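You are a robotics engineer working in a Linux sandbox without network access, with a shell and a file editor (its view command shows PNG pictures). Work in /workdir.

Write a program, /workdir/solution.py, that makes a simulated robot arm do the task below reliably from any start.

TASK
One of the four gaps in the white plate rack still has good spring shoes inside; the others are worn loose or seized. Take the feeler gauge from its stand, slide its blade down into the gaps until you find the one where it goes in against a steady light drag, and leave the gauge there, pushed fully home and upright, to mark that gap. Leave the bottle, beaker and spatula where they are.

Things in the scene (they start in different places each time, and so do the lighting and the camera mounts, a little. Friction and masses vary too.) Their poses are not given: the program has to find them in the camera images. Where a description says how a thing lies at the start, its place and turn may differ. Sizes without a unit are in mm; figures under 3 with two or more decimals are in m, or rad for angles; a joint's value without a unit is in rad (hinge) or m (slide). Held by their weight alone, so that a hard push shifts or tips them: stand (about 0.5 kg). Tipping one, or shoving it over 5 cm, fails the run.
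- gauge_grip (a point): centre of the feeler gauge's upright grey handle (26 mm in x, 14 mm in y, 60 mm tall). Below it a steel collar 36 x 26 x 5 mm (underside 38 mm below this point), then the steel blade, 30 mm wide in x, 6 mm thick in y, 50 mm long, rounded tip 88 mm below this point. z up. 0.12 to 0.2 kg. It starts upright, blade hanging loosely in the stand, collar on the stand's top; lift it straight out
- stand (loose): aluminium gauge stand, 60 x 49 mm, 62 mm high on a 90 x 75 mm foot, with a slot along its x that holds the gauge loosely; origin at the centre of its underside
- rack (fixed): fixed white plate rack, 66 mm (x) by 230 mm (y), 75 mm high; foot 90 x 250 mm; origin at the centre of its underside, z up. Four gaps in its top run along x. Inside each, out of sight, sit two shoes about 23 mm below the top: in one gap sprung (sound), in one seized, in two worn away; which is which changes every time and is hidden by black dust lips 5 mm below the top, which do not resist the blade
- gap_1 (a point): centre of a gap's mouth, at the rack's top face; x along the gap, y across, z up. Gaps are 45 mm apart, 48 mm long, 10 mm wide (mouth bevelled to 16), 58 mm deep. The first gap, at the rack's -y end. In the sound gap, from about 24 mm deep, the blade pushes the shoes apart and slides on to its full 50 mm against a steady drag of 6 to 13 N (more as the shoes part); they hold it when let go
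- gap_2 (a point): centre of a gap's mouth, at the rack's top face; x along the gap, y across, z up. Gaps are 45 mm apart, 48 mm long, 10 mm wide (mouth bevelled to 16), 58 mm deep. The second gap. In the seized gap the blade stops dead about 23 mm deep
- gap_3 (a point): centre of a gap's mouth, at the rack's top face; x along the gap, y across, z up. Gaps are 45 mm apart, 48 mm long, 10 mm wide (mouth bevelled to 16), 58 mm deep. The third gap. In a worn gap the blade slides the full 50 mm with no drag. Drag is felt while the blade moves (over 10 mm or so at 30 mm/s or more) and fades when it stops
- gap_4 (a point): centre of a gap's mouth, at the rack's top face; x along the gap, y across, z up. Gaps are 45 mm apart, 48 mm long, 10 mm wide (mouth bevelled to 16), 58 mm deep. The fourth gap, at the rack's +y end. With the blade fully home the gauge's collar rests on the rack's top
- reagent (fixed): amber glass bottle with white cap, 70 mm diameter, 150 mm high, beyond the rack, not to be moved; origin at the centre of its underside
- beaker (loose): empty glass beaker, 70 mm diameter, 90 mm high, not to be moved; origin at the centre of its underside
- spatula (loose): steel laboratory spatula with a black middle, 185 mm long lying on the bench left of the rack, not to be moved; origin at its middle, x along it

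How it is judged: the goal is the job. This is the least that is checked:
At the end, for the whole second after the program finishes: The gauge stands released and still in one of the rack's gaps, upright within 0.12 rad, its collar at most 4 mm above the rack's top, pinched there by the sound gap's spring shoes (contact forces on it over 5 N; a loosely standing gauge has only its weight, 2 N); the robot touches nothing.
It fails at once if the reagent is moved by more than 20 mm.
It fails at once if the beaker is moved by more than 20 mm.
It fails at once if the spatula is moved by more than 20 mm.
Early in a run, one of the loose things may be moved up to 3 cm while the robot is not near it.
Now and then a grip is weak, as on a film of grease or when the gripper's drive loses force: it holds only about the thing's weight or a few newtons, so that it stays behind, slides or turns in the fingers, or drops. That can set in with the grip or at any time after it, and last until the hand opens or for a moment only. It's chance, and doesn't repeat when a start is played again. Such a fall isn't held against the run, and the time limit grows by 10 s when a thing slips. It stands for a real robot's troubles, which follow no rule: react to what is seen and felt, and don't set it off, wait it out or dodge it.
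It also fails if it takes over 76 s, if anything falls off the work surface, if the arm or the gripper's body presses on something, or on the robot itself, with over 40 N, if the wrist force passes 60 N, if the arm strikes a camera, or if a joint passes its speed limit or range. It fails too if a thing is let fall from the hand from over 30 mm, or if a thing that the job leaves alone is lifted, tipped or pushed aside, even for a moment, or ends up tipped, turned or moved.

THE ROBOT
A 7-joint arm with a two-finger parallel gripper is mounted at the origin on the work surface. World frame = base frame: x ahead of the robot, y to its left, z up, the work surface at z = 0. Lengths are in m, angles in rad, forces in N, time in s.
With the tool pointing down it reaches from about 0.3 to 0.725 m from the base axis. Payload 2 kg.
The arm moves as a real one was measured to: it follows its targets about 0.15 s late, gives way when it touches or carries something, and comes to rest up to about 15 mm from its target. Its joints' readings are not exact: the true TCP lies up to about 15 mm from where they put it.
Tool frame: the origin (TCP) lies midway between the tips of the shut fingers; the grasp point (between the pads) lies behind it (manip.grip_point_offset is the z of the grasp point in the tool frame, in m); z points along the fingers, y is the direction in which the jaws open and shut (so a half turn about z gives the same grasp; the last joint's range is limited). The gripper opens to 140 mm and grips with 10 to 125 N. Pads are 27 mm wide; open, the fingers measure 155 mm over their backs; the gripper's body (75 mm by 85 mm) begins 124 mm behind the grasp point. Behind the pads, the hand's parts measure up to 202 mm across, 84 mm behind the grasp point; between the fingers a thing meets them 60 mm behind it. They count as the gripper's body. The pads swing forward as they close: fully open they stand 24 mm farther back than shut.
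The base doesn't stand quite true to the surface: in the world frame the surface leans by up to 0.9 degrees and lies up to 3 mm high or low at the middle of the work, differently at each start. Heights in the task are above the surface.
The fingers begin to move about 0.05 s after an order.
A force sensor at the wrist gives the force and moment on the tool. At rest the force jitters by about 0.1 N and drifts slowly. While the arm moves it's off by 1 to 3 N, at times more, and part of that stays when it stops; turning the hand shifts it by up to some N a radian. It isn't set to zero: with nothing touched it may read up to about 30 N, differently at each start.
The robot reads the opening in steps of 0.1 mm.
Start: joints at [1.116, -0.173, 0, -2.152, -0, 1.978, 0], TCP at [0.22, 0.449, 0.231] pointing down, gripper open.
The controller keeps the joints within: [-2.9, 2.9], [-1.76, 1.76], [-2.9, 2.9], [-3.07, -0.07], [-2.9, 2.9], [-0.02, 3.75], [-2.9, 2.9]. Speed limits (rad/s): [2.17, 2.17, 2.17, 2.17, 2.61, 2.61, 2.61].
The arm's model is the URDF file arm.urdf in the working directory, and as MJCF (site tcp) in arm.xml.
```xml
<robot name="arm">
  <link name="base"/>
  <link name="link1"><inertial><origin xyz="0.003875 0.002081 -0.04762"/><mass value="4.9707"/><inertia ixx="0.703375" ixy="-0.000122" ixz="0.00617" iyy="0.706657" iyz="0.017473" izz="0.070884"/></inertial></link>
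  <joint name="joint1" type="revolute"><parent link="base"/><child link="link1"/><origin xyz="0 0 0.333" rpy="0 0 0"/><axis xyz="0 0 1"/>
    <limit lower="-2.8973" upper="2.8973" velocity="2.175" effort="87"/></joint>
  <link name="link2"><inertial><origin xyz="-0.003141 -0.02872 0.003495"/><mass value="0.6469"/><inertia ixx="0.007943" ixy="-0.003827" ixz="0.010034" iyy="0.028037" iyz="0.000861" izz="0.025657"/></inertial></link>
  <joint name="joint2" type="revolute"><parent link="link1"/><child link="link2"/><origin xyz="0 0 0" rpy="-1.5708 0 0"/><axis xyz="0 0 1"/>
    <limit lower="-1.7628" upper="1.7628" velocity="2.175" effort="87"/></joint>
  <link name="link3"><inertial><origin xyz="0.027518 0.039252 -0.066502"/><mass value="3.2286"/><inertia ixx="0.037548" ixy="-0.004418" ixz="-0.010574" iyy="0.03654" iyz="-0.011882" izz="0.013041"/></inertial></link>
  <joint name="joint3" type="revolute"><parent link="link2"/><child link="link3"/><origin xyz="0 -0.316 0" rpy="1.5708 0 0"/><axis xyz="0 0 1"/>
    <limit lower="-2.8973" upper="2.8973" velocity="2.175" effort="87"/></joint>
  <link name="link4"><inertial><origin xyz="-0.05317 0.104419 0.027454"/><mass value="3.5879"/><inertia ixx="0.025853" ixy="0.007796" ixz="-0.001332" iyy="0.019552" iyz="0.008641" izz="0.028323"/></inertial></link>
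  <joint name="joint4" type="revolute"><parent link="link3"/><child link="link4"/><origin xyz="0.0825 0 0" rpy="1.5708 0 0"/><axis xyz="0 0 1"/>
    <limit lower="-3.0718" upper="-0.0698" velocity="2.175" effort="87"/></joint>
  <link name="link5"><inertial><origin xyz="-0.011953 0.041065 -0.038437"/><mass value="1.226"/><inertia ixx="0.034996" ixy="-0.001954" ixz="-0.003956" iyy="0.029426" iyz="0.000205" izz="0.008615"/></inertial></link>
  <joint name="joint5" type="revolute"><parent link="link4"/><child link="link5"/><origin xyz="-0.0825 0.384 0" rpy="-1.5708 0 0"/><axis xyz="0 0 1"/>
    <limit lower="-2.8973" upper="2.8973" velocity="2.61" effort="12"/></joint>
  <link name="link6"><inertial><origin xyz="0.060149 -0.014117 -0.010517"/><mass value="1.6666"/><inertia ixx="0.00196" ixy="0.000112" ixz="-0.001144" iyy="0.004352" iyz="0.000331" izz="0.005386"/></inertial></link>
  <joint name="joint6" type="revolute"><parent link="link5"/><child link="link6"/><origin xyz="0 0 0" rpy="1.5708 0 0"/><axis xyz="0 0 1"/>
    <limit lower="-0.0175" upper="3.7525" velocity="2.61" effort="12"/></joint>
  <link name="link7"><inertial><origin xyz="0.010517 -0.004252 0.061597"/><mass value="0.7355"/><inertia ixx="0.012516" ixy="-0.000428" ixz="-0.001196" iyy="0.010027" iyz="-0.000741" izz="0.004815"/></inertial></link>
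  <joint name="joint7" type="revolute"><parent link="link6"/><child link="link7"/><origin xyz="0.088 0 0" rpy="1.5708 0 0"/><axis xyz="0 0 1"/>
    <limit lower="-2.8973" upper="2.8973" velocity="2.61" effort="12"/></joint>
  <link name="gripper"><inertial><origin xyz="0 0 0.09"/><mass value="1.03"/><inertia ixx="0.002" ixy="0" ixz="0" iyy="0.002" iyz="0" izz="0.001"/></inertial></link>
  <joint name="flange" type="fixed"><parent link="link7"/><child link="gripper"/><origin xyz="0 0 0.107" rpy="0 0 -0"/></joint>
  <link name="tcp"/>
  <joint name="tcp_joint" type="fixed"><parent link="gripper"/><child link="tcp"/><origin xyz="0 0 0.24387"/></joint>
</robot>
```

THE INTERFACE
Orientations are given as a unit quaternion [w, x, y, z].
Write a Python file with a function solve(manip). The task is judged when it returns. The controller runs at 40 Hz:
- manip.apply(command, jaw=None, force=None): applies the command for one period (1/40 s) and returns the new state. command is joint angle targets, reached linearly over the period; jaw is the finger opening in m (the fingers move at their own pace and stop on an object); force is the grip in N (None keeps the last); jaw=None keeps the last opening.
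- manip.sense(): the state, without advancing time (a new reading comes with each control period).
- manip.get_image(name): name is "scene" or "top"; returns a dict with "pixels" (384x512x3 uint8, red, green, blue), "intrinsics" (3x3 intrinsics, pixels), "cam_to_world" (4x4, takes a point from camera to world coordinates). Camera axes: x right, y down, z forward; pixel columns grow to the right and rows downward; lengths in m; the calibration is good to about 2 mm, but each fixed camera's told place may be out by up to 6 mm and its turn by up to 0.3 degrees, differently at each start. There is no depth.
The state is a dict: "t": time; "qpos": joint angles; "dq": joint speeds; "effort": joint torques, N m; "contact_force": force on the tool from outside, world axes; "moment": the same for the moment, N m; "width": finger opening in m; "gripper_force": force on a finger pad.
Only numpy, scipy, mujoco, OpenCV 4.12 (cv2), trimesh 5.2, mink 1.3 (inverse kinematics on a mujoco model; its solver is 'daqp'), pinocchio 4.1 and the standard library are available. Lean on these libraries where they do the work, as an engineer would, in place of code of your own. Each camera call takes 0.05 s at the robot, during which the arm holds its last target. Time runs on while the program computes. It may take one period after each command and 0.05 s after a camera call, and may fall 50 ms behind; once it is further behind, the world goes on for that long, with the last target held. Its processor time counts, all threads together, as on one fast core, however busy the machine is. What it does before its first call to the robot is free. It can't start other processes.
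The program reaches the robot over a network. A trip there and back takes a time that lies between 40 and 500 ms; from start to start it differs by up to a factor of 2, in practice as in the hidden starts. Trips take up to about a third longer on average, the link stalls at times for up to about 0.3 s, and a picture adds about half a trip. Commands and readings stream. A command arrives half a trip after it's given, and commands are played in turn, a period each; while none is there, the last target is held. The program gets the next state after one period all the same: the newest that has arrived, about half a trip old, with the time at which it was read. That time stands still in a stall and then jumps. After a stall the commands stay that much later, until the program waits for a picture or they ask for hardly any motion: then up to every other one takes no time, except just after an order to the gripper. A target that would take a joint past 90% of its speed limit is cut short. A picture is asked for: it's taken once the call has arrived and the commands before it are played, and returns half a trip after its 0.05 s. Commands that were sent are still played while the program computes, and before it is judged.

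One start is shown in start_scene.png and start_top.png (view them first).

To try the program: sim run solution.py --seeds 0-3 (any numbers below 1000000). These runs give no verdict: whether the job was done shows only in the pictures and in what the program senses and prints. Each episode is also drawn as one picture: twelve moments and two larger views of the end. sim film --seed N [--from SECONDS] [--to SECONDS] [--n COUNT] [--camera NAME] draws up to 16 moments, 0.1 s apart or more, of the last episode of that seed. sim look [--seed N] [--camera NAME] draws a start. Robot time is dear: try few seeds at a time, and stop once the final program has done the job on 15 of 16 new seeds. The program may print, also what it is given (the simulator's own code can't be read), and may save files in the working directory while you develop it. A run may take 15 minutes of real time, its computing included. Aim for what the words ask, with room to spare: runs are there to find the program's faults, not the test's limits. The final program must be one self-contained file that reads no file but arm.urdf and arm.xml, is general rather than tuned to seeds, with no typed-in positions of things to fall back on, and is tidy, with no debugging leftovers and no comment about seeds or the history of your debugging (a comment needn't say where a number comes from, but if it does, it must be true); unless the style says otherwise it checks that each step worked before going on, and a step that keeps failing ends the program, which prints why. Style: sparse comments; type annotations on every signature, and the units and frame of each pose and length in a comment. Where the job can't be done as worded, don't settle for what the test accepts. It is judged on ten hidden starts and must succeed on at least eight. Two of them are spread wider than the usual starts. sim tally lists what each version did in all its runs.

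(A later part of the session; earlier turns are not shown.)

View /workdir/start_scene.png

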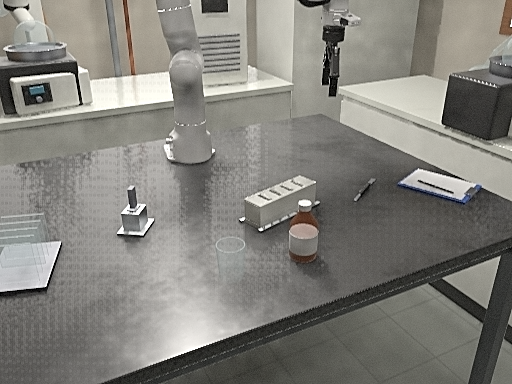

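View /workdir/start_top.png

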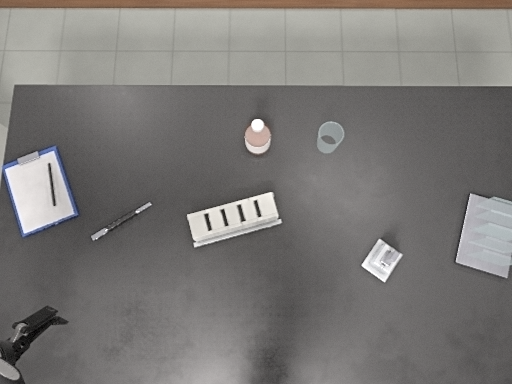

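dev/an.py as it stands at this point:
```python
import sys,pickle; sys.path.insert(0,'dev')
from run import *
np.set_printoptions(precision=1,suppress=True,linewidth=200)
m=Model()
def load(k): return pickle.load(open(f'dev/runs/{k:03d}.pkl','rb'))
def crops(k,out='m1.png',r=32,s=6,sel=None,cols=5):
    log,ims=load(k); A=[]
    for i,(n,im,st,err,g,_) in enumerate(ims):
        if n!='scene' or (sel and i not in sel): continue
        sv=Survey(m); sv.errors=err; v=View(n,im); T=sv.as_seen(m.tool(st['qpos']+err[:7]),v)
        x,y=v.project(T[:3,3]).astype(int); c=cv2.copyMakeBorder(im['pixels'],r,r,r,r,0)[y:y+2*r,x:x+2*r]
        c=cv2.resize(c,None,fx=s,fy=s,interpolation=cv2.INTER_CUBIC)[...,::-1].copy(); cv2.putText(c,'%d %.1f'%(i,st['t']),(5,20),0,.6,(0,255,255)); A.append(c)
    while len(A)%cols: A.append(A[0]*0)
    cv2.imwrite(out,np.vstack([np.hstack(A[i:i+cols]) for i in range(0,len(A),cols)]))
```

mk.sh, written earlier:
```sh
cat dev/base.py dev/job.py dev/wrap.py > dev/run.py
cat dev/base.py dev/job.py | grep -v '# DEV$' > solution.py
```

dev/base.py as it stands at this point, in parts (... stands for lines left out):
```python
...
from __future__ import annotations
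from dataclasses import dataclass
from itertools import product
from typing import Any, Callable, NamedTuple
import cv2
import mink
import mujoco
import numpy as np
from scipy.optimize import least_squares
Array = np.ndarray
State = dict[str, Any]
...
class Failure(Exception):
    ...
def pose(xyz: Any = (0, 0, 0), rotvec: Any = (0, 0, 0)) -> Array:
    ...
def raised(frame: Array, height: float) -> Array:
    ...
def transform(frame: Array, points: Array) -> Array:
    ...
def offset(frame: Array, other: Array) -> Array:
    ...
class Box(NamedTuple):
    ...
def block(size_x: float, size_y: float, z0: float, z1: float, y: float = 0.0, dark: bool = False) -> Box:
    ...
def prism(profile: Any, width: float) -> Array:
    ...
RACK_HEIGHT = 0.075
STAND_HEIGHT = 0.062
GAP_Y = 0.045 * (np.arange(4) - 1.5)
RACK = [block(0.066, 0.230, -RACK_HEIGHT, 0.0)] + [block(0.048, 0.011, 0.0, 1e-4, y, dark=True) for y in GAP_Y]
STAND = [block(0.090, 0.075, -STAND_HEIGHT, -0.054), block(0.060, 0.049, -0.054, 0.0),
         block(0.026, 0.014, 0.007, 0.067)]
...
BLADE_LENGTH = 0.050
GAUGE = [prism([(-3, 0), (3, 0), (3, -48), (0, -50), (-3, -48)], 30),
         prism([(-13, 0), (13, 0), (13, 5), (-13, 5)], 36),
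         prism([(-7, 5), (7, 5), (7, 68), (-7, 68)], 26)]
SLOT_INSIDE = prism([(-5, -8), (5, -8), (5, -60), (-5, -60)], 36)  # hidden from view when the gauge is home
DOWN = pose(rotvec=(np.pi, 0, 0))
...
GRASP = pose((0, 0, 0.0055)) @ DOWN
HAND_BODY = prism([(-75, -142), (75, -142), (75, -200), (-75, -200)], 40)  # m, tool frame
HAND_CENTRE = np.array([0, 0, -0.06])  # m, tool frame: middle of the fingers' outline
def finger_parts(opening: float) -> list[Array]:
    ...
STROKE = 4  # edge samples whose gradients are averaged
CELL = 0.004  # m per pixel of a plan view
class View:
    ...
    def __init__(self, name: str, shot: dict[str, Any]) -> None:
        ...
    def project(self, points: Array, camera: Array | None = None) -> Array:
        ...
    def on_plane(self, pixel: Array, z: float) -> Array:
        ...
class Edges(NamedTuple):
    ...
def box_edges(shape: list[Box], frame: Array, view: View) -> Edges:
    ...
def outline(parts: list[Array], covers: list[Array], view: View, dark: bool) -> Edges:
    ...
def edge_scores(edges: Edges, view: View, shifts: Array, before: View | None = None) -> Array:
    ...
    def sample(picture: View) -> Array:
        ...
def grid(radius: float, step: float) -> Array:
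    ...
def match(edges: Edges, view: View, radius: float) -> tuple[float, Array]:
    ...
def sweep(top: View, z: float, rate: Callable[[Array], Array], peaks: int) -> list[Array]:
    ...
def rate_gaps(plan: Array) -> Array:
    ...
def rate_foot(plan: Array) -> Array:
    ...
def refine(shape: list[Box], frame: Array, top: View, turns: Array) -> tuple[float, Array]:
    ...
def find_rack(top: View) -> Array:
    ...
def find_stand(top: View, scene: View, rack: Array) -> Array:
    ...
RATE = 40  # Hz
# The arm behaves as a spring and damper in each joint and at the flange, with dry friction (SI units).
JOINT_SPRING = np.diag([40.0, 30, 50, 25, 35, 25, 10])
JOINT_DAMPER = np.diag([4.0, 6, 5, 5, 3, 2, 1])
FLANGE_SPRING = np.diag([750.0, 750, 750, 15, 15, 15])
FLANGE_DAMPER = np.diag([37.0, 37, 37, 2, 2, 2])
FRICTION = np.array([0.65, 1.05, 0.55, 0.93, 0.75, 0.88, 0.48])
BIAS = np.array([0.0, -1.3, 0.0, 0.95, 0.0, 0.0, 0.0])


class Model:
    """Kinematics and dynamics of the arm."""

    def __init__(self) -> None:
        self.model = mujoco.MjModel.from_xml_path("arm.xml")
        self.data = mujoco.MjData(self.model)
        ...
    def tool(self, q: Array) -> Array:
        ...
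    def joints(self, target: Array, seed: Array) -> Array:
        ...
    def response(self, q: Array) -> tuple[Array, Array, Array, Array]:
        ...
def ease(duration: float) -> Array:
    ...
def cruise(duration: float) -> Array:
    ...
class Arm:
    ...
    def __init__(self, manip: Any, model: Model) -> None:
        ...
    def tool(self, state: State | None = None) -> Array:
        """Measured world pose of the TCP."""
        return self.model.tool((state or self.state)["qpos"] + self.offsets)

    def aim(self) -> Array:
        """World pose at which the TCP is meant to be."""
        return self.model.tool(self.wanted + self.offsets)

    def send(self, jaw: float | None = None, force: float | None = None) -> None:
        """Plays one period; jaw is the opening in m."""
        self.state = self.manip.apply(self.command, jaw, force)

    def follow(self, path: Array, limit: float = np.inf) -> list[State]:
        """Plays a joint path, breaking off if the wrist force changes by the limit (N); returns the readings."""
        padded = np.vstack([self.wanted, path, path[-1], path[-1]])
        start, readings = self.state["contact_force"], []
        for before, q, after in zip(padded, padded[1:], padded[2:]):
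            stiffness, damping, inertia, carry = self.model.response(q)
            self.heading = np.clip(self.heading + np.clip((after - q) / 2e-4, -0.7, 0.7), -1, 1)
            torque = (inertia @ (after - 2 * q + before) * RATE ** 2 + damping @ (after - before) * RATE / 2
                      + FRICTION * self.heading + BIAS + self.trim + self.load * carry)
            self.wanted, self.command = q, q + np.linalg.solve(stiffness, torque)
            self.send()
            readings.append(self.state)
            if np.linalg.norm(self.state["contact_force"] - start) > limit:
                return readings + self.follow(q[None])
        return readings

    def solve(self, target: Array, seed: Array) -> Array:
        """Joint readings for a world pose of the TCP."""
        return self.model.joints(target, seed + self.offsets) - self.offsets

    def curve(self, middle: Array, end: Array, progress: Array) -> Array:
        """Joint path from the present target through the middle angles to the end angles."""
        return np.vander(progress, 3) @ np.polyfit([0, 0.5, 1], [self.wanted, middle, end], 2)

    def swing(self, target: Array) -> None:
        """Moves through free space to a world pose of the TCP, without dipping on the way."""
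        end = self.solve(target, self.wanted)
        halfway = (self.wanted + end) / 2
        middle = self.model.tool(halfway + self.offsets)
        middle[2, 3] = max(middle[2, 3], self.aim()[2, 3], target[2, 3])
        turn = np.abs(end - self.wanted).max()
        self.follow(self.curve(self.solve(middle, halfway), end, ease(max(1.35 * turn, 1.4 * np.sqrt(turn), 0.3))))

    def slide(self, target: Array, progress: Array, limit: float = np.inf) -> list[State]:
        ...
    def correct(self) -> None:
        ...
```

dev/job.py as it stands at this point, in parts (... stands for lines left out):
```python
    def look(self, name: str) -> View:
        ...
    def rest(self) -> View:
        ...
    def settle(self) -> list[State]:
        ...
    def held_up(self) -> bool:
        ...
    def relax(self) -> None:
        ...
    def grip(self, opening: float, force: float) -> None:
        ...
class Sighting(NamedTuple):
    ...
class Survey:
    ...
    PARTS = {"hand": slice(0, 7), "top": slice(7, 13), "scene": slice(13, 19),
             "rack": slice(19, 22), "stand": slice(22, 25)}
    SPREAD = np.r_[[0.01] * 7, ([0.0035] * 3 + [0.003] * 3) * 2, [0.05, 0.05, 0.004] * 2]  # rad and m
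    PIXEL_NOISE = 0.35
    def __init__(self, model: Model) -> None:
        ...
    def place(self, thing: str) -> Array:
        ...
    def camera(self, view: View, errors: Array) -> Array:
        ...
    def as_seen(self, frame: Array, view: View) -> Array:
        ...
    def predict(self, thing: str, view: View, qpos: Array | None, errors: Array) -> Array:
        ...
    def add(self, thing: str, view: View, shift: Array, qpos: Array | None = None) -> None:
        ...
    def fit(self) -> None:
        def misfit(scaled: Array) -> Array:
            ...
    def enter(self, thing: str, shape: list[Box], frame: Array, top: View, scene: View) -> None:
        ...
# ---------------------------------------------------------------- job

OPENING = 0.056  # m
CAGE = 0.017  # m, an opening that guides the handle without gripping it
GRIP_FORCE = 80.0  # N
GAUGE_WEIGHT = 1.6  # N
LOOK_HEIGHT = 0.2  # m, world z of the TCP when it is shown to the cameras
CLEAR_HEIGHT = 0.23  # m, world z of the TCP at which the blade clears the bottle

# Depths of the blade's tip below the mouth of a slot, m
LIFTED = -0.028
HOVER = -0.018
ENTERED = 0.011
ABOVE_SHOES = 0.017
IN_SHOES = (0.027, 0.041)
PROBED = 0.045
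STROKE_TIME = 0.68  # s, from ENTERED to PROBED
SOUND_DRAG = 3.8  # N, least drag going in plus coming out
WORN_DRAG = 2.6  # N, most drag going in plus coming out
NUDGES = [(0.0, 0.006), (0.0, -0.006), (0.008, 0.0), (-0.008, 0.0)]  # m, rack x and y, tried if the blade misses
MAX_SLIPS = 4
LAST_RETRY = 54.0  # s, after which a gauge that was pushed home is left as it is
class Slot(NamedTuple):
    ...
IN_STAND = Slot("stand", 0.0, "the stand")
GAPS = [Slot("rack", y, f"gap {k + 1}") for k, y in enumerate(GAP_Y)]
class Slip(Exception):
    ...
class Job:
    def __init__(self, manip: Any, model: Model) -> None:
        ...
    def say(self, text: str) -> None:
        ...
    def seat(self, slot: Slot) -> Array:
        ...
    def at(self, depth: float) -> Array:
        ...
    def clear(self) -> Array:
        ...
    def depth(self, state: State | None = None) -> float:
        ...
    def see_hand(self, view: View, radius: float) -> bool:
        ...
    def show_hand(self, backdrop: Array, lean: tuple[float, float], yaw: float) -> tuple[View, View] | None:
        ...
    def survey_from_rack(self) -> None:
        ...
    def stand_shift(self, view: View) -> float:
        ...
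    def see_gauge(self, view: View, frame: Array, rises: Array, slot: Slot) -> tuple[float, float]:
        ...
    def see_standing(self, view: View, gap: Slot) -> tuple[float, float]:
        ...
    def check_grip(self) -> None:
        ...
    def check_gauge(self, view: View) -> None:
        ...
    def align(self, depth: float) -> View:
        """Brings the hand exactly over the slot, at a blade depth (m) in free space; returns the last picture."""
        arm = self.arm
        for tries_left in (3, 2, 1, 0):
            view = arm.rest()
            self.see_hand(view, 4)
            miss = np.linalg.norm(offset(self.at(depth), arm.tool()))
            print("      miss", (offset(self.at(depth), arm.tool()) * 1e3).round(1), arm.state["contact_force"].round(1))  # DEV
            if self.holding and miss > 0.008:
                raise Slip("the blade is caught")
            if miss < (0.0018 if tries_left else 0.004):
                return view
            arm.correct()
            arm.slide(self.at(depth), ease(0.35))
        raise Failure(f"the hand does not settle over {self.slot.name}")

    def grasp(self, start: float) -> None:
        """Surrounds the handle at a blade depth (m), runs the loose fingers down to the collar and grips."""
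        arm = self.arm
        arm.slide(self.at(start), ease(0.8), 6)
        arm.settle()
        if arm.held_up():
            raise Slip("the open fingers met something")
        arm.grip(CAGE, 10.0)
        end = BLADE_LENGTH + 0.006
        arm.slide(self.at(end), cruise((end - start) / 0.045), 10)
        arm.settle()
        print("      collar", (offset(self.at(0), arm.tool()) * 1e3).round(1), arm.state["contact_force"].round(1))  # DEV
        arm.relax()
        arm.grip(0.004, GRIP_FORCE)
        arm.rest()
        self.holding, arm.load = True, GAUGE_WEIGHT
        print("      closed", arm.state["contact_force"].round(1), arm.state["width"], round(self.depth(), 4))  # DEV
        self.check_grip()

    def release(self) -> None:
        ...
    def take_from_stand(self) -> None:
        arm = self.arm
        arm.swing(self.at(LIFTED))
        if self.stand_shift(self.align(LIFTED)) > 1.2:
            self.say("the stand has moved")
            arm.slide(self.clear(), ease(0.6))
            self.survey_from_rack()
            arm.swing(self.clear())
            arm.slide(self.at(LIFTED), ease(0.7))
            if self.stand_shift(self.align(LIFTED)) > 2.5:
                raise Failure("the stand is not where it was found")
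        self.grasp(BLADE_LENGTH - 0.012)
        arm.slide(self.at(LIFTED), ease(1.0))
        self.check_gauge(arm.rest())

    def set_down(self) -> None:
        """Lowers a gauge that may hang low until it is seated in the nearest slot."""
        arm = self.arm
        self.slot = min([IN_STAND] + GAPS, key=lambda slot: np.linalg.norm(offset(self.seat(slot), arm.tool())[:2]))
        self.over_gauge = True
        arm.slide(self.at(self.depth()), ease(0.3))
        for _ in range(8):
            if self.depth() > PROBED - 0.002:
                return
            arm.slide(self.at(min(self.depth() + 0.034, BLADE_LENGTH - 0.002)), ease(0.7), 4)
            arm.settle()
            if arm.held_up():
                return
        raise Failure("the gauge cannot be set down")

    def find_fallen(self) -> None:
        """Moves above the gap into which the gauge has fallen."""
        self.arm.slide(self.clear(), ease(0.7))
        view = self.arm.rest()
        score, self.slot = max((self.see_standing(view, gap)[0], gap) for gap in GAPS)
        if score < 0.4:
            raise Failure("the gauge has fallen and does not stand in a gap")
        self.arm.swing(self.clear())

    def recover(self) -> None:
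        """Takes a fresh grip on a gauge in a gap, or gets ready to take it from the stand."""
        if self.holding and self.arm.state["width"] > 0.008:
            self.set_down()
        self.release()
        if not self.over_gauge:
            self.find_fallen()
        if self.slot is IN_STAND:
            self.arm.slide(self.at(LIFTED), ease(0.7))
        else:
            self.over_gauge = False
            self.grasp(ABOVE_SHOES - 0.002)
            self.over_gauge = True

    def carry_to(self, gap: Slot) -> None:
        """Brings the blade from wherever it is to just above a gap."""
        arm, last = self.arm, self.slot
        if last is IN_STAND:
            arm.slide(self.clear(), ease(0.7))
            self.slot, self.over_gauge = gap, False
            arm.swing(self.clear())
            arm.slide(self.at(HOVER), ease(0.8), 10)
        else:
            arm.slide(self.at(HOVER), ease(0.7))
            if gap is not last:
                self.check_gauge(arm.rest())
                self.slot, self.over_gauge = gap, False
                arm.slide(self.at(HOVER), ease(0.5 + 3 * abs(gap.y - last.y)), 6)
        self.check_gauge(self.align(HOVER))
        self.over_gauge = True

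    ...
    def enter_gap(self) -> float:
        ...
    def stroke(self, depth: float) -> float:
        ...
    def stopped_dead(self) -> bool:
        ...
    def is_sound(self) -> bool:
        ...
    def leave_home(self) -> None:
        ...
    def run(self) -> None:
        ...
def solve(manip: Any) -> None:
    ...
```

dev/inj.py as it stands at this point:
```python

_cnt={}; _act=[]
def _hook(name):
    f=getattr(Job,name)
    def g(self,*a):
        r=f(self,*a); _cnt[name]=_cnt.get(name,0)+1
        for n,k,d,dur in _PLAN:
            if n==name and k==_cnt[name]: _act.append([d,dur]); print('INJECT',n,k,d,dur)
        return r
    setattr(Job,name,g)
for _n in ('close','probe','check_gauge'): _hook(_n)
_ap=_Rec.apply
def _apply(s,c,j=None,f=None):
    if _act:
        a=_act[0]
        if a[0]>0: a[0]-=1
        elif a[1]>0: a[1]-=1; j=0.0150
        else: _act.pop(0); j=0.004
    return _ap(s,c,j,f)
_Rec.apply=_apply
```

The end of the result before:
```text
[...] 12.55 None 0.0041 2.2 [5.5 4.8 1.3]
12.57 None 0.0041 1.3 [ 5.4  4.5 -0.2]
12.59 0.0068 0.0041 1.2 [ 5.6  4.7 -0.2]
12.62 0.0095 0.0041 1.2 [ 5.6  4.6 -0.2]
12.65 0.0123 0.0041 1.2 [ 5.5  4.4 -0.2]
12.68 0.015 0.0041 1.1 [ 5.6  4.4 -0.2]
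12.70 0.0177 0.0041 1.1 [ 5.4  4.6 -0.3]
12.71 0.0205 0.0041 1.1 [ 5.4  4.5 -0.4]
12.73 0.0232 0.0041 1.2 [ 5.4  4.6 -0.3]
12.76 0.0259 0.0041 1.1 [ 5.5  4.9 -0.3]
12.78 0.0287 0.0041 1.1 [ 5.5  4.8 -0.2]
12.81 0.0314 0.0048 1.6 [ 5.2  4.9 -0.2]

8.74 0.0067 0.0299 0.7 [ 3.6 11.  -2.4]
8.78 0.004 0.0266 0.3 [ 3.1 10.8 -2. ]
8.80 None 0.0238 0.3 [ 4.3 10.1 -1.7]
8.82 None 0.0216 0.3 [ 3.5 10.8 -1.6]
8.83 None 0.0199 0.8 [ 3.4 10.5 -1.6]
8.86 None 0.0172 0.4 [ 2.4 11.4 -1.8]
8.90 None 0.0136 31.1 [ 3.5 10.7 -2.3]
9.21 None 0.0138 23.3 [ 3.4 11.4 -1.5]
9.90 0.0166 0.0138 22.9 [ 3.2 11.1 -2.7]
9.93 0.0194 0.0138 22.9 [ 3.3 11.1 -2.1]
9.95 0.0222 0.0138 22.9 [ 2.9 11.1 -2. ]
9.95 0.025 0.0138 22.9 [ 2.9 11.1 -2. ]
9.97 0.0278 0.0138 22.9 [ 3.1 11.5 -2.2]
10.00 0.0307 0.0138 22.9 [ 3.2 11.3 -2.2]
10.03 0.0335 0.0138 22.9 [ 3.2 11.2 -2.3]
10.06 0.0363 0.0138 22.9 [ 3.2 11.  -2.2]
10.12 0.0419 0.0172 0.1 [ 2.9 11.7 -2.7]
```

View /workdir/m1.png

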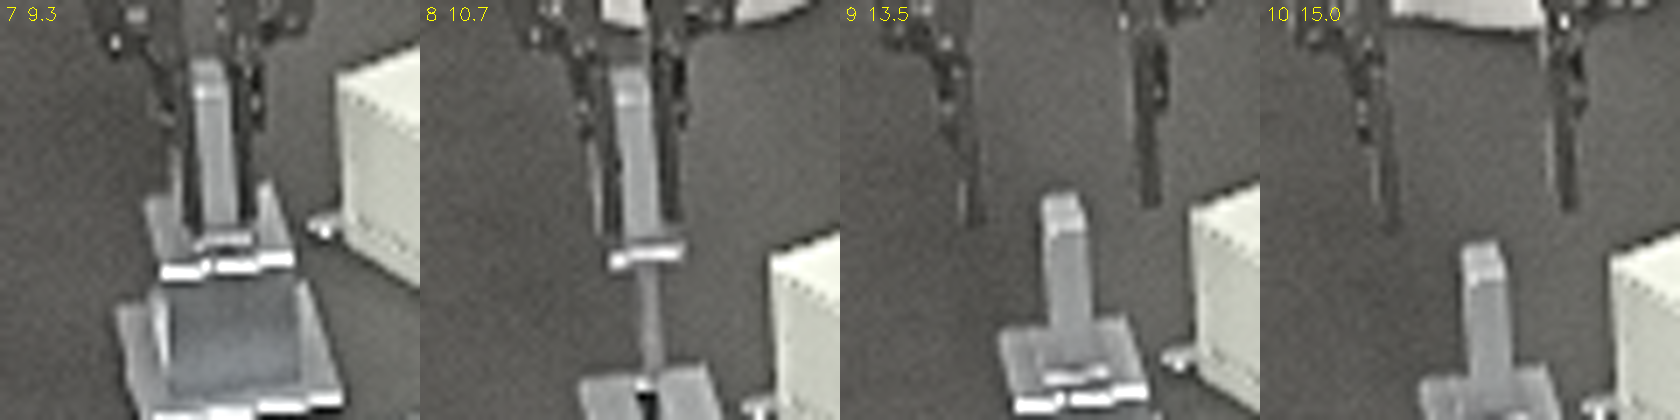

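```bash
cd /workdir; python - <<'E'
s=open('dev/base.py').read()
s=s.replace('''        """Plays a joint path, breaking off if the wrist force changes by the limit (N); returns the readings."""''','''        """Plays a joint path and returns the readings.

        Given a limit (N), it breaks off if the wrist force changes by that much or the load leaves the fingers.
        """''')
s=s.replace('''            if np.linalg.norm(self.state["contact_force"] - start) > limit:
''','''            emptied = self.load > 0 and not self.gripping() and limit < np.inf
            if emptied or np.linalg.norm(self.state["contact_force"] - start) > limit:
''').replace('''    def send(self''','''    def gripping(self) -> bool:
        """Whether something keeps the fingers from shutting."""
        return bool(self.state["width"] > 2 * SHUT)

    def send(self''').replace("BIAS = np","SHUT = 0.004  # m, the opening ordered for a grip\nBIAS = np")
s=s.replace("SHUT = 0.004  # m, the opening ordered for a grip\nBIAS = np.array([0.0, -1.3, 0.0, 0.95, 0.0, 0.0, 0.0])\n","BIAS = np.array([0.0, -1.3, 0.0, 0.95, 0.0, 0.0, 0.0])\nSHUT = 0.004  # m, the opening ordered for a grip\n")
open('dev/base.py','w').write(s)
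j=open('dev/job.py').read()
j=j.replace("arm.grip(0.004,","arm.grip(SHUT,").replace('self.holding and self.arm.state["width"] > 0.008','self.holding and self.arm.gripping()')
j=j.replace('''            if self.depth() > PROBED - 0.002:
                return
            arm.slide(self.at(min(self.depth() + 0.034, BLADE_LENGTH - 0.002)), ease(0.7), 4)''','''            if self.depth() > PROBED - 0.002 or not arm.gripping():
                return
            arm.slide(self.at(min(self.depth() + 0.038, BLADE_LENGTH - 0.002)), cruise(0.7), 4)''')
open('dev/job.py','w').write(j)
E
sh dev/mk.sh
cat > dev/drop.py <<'E'
def _ff(self):
    self.arm.swing(self.arm.model.tool(np.array([1.116,-.173,0,-2.152,0,1.978,0]))); self.arm.rest(); self.arm.look('top'); raise Failure('dev')
Job.find_fallen=_ff
import random
_PLAN=[('check_gauge',1,random.SystemRandom().randint(32,66),12)]
E
cat dev/run.py dev/inj.py dev/drop.py > dev/i3.py;  sim run dev/i3.py --seeds 9-12 | grep -v -E '^ +([0-9-]+:|gauge|hand|miss)'
python - <<'E'
import sys; sys.path.insert(0,'dev')
from an import *
A=[]
for k in range(16,20):
    log,ims=load(k); A.append(np.hstack([cv2.resize(ims[-1][1]['pixels'][100:300,200:450],None,fx=3,fy=3,interpolation=2),cv2.resize(ims[-2][1]['pixels'][120:320,80:330],None,fx=3,fy=3,interpolation=2)]))
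cv2.imwrite('m1.png',cv2.resize(np.vstack([np.hstack(A[:2]),np.hstack(A[2:])])[...,::-1],None,fx=.68,fy=.68))
E
```

View /workdir/m1.png

```text
seed 9: stopped at 0.00 s: the program stopped with an error, or used up its computing time (0.0 s)
  peaks (forces smoothed over 0.04 s; joint_speed as a share of its limit): {'wrist_N': 0.0, 'joint_speed': 0.0}
  printed:
    Traceback (most recent call last):
      File "/workdir/dev/i3.py", line 956, in <module>
        for _n in ('close','probe','check_gauge'): _hook(_n)
                                                   ~~~~~^^^^
      File "/workdir/dev/i3.py", line 949, in _hook
        f=getattr(Job,name)
    AttributeError: type object 'Job' has no attribute 'close'
seed 10: stopped at 0.00 s: the program stopped with an error, or used up its computing time (0.0 s)
  peaks (forces smoothed over 0.04 s; joint_speed as a share of its limit): {'wrist_N': 0.0, 'joint_speed': 0.0}
  printed:
    Traceback (most recent call last):
      File "/workdir/dev/i3.py", line 956, in <module>
        for _n in ('close','probe','check_gauge'): _hook(_n)
                                                   ~~~~~^^^^
      File "/workdir/dev/i3.py", line 949, in _hook
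        f=getattr(Job,name)
    AttributeError: type object 'Job' has no attribute 'close'
seed 11: stopped at 0.00 s: the program stopped with an error, or used up its computing time (0.0 s)
  peaks (forces smoothed over 0.04 s; joint_speed as a share of its limit): {'wrist_N': 0.0, 'joint_speed': 0.0}
  printed:
    Traceback (most recent call last):
      File "/workdir/dev/i3.py", line 956, in <module>
        for _n in ('close','probe','check_gauge'): _hook(_n)
                                                   ~~~~~^^^^
      File "/workdir/dev/i3.py", line 949, in _hook
        f=getattr(Job,name)
    AttributeError: type object 'Job' has no attribute 'close'
seed 12: stopped at 0.00 s: the program stopped with an error, or used up its computing time (0.0 s)
  peaks (forces smoothed over 0.04 s; joint_speed as a share of its limit): {'wrist_N': 0.0, 'joint_speed': 0.0}
  printed:
    Traceback (most recent call last):
      File "/workdir/dev/i3.py", line 956, in <module>
        for _n in ('close','probe','check_gauge'): _hook(_n)
                                                   ~~~~~^^^^
      File "/workdir/dev/i3.py", line 949, in _hook
        f=getattr(Job,name)
    AttributeError: type object 'Job' has no attribute 'close'
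4 run
Traceback (most recent call last):
  File "<stdin>", line 5, in <module>
  File "/workdir/dev/an.py", line 5, in load
    def load(k): return pickle.load(open(f'dev/runs/{k:03d}.pkl','rb'))
                                    ~~~~^^^^^^^^^^^^^^^^^^^^^^^^^^^^^^
FileNotFoundError: [Errno 2] No such file or directory: 'dev/runs/016.pkl'
```

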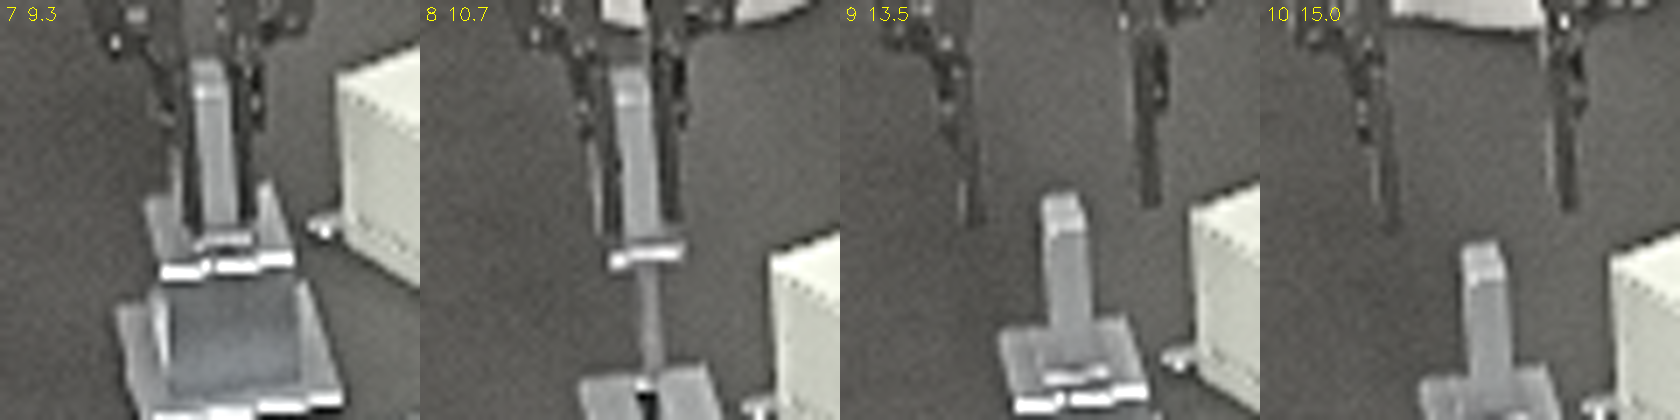

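```bash
cd /workdir; sed -i "s/('close','probe','check_gauge')/('grasp','is_sound','check_gauge')/" dev/inj.py; cat dev/run.py dev/inj.py dev/drop.py > dev/i3.py;  sim run dev/i3.py --seeds 9-12 | grep -v -E '^ +([0-9-]+:|gauge|hand|miss)'
python - <<'E'
import sys; sys.path.insert(0,'dev')
from an import *
A=[]
for k in range(16,20):
    log,ims=load(k); A.append(np.hstack([cv2.resize(ims[-1][1]['pixels'][100:300,200:450],None,fx=3,fy=3,interpolation=2),cv2.resize(ims[-2][1]['pixels'][120:320,80:330],None,fx=3,fy=3,interpolation=2)]))
cv2.imwrite('m1.png',cv2.resize(np.vstack([np.hstack(A[:2]),np.hstack(A[2:])])[...,::-1],None,fx=.68,fy=.68))
E
```

View /workdir/m1.png

```text
seed 9: ran (21.79 s, 0.5 s of it while the program computed)
  peaks (forces smoothed over 0.04 s; joint_speed as a share of its limit): {'wrist_N': 11.64, 'joint_speed': 0.63}
  printed:
          stand [-0.3  0. ]
          collar [ 0.6  1.8 45.2] [-5.9 -2.5  5.1]
          closed [-4.7 -3.6 -7. ] 0.012969000000000001 0.0444
    INJECT check_gauge 1 41 12
     16.1 s  taking a fresh grip: the blade is caught
    Stopped: dev
    rec 19 t 20.3583
seed 10: ran (20.95 s, 0.49 s of it while the program computed)
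  peaks (forces smoothed over 0.04 s; joint_speed as a share of its limit): {'wrist_N': 10.39, 'joint_speed': 0.61}
  printed:
          stand [0. 0.]
          collar [ 1.6  0.7 48.5] [ 1.4 15.5 17. ]
          closed [ 2.7 14.9  8.5] 0.012969000000000001 0.0479
    INJECT check_gauge 1 61 12
     15.7 s  taking a fresh grip: the blade is caught
    Stopped: dev
    rec 18 t 19.5833
seed 11: ran (20.38 s, 0.58 s of it while the program computed)
  peaks (forces smoothed over 0.04 s; joint_speed as a share of its limit): {'wrist_N': 8.71, 'joint_speed': 0.64}
  printed:
          stand [-0.3 -0.1]
          collar [ 1.4  0.5 49.1] [-7.8  4.7  2.1]
          closed [-6.5  4.3 -5.9] 0.012969000000000001 0.0485
    INJECT check_gauge 1 50 12
     15.7 s  taking a fresh grip: the blade is caught
    Stopped: dev
    rec 17 t 19.0
seed 12: ran (19.63 s, 0.61 s of it while the program computed)
  peaks (forces smoothed over 0.04 s; joint_speed as a share of its limit): {'wrist_N': 9.97, 'joint_speed': 0.63}
  printed:
          stand [0. 0.]
          collar [ 0.   0.9 47.1] [ 1.7 11.5  7.5]
          closed [ 3.7 11.  -4.2] 0.012969000000000001 0.0462
    INJECT check_gauge 1 45 12
     15.0 s  taking a fresh grip: the blade is caught
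    Stopped: dev
    rec 16 t 18.2667
seed 9 drawn, picture: /workdir/pics/film_41_9.png
seed 10 drawn, picture: /workdir/pics/film_41_10.png
seed 11 drawn, picture: /workdir/pics/film_41_11.png
seed 12 drawn, picture: /workdir/pics/film_41_12.png
4 run
```

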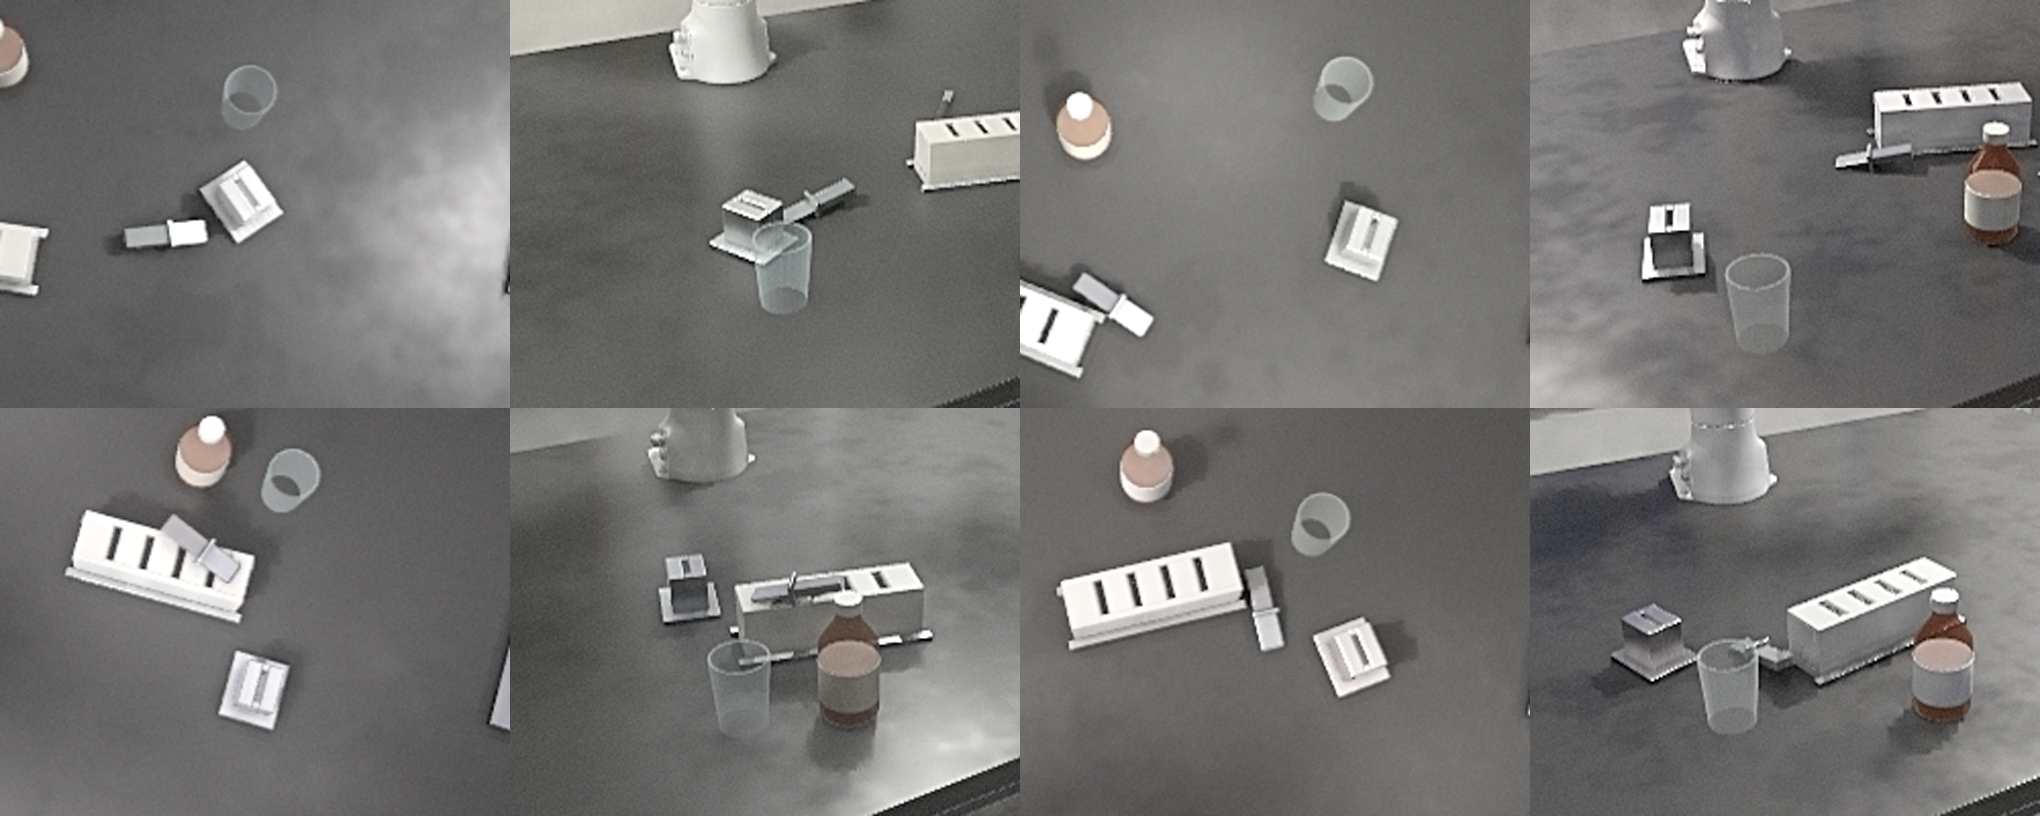

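```bash
cd /workdir; python - <<'E'
s=open('dev/base.py').read()
s=s.replace('''    def swing(self, target: Array) -> None:
        """Moves through free space to a world pose of the TCP, without dipping on the way."""''','''    def swing(self, target: Array, arch: float = 0.0) -> None:
        """Moves through free space to a world pose of the TCP; halfway it is above both ends and z = arch (m)."""''')
s=s.replace("max(middle[2, 3], self.aim()[2, 3], target[2, 3])","max(middle[2, 3], self.aim()[2, 3], target[2, 3], arch)")
s=s.replace('''        turn = np.abs(end - self.wanted).max()
        self.follow(self.curve(self.solve(middle, halfway), end, ease(max(1.35 * turn, 1.4 * np.sqrt(turn), 0.3))))''','''        via = self.solve(middle, halfway)
        turn = (np.abs(via - self.wanted) + np.abs(end - via)).max()
        self.follow(self.curve(via, end, ease(max(1.35 * turn, 1.5 * np.sqrt(turn), 0.3))))''')
open('dev/base.py','w').write(s)
j=open('dev/job.py').read()
j=j.replace('''            arm.slide(self.clear(), ease(0.7))
            self.slot, self.over_gauge = gap, False
            arm.swing(self.clear())
            arm.slide(self.at(HOVER), ease(0.8), 10)''','''            self.slot, self.over_gauge = gap, False
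            arm.swing(self.at(HOVER - 0.035), CLEAR_HEIGHT)
            arm.slide(self.at(HOVER), ease(0.6), 10)''')
j=j.replace('''            view = arm.rest()
            self.see_hand(view, 4)''','''            view = arm.rest()
            if self.holding:
                self.check_grip()
            self.see_hand(view, 4)''').replace("self.grasp(BLADE_LENGTH - 0.012)","self.grasp(BLADE_LENGTH - 0.014)")
j=j.replace("CLEAR_HEIGHT = 0.23","CLEAR_HEIGHT = 0.24")
open('dev/job.py','w').write(j)
E
sh dev/mk.sh
cat > dev/shift.py <<'E'
_e=Survey.enter; _n=[0]
def _enter(self,thing,*a):
    _e(self,thing,*a)
    if thing=='stand' and not _n[0]:
        _n[0]=1; self.sightings[thing]=[s._replace(pixel=s.view.project(s.view.on_plane(s.pixel,.062)+[.018,-.008,0])) for s in self.sightings[thing]]
Survey.enter=_enter
_c=Job.carry_to; _k=[0]
def _carry(self,g):
    if not _k[0]: self.slot=self.slot; 
    _c(self,g)
    if not _k[0]: _k[0]=1; self.nudge=(0,.013); self.arm.slide(self.at(HOVER),ease(.4))
Job.carry_to=_carry
E
(cat dev/run.py dev/inj.py dev/shift.py; echo "_PLAN=[('is_sound',1,0,20)]") > dev/i1.py
(cat dev/run.py dev/inj.py; echo "_PLAN=[('check_gauge',3,12,25)]") > dev/i2.py
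sim run dev/i1.py --seeds 4 | grep -v -E '^ +([0-9-]+:|hand|miss)'|cut -c1-130 ; sim run dev/i2.py --seeds 13 | grep -v -E '^ +([0-9-]+:|hand|miss)'|cut -c1-130
```

```text
seed 4: ran (58.03 s, 0.93 s of it while the program computed)
  peaks (forces smoothed over 0.04 s; joint_speed as a share of its limit): {'wrist_N': 22.44, 'joint_speed': 0.74}
  printed:
          stand [ 1.2 -3.9]
      7.7 s  the stand has moved
          stand [-0.2 -0.2]
          collar [ 0.6  1.3 46.7] [-11.2   0.4   7. ]
          closed [-9.9 -0.8 -3.3] 0.012969000000000001 0.046
          gauge 3:69 0:75 -3:76 -6:71 -9:32 -12:26 -15:33 -18:29 -21:19 -24:12 -27:16 -30:15 -33:11 -36:14
          gauge 3:45 0:47 -3:42 -6:35 -9:25 -12:21 -15:14 -18:14 -21:10 -24:18 -27:11 -30:15 -33:14 -36:15
          entered [ 2.2 -1.4 -1. ] [-11.4  -0.7   7.3]
          gauge 3:52 0:60 -3:41 -6:36 -9:25 -12:26 -15:20 -18:20 -21:15 -24:16 -27:12 -30:11 -33:13 -36:7
          entered [ 2.8 -1.5 -6.2] [-13.   -0.5  12.5]
     26.6 s  taking a fresh grip: the blade met something too early
          collar [ 1.4  3.6 22.9] [-14.2  -2.   17.1]
          closed [-10.4  -0.6  -3. ] 0.012969000000000001 0.0216
          gauge 3:63 0:53 -3:40 -6:37 -9:32 -12:26 -15:17 -18:17 -21:27 -24:21 -27:14 -30:11 -33:12 -36:10
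          entered [-0.   3.8 11.1] [-10.   -0.5  -4.4]
          pressed [ 0.7  3.8 22.4] 0.0223 [-13.8  -2.   15. ]
     37.9 s  gap 1 stops the blade at 22 mm
    INJECT is_sound 1 0 20
          gauge 3:31 0:33 -3:31 -6:40 -9:38 -12:40 -15:36 -18:49 -21:63 -24:55 -27:48 -30:34 -33:23 -36:20
     39.1 s  taking a fresh grip: the gauge hangs 21 mm low
          collar [ 0.4  2.  22.7] [-14.1  -2.2  18.5]
          closed [-10.   -0.5  -2.4] 0.012969000000000001 0.0215
          gauge 3:44 0:44 -3:40 -6:37 -9:26 -12:25 -15:18 -18:23 -21:27 -24:20 -27:14 -30:9 -33:9 -36:9
          gauge 3:52 0:52 -3:50 -6:45 -9:37 -12:28 -15:18 -18:14 -21:18 -24:21 -27:19 -30:17 -33:12 -36:11
          entered [-0.4  3.8  8.6] [-10.3  -1.2  -4.3]
     51.6 s  gap 2 drags 2.8 N going in and 3.0 N coming out
          pressed [ 0.3  5.1 49.1] 0.0489 [-14.2  -3.9  14.4]
          gauge -3:53 0:42 3:31 6:21 9:16 12:17 15:12 18:10 21:12 24:14 27:15 30:10
     56.6 s  the gauge marks gap 2
    rec 20 t 56.575
seed 4 drawn, picture: /workdir/pics/film_42_4.png
1 run
seed 13: ran (46.78 s, 0.57 s of it while the program computed)
  peaks (forces smoothed over 0.04 s; joint_speed as a share of its limit): {'wrist_N': 17.41, 'joint_speed': 0.6}
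  printed:
          stand [-0.3 -0.2]
          collar [-0.1  1.  47.8] [-2.9 20.2 14.9]
          closed [-1.2 19.6  3.8] 0.013755000000000002 0.0472
     11.0 s  taking a fresh grip: the grip has lost its force
          stand [0.1 0. ]
          collar [ 0.1  0.5 47.3] [-2.8 20.5 15.1]
          closed [-1.3 19.5  4.5] 0.012969000000000001 0.0466
          gauge 3:30 0:33 -3:39 -6:50 -9:40 -12:39 -15:37 -18:26 -21:40 -24:43 -27:35 -30:35 -33:17 -36:18
          gauge 3:61 0:68 -3:60 -6:47 -9:25 -12:25 -15:21 -18:27 -21:26 -24:27 -27:22 -30:23 -33:22 -36:20
          entered [ 0.2  0.5 11.6] [-2.  19.8  3.7]
     26.4 s  gap 1 drags -0.1 N going in and -0.0 N coming out
          gauge 3:70 0:76 -3:76 -6:63 -9:37 -12:29 -15:23 -18:25 -21:23 -24:23 -27:23 -30:21 -33:22 -36:22
    INJECT check_gauge 3 12 25
     28.8 s  taking a fresh grip: the grip has lost its force
          collar [ 1.5 -0.3 49.5] [-2.9 19.5 12.2]
          closed [-1.5 20.1  5.4] 0.012969000000000001 0.0491
          gauge 3:60 0:62 -3:60 -6:38 -9:25 -12:29 -15:28 -18:21 -21:23 -24:22 -27:19 -30:16 -33:14 -36:14
          entered [ 0.4  0.3 11.3] [-2.1 20.1  3.4]
     40.5 s  gap 2 drags 3.7 N going in and 2.5 N coming out
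          pressed [ 1.3 -0.3 49.8] 0.0497 [-4.8 19.5 22.5]
          gauge -3:63 0:67 3:47 6:27 9:27 12:27 15:18 18:19 21:19 24:18 27:22 30:17
     45.4 s  the gauge marks gap 2
    rec 21 t 45.3583
seed 13 drawn, picture: /workdir/pics/film_43_13.png
1 run
```

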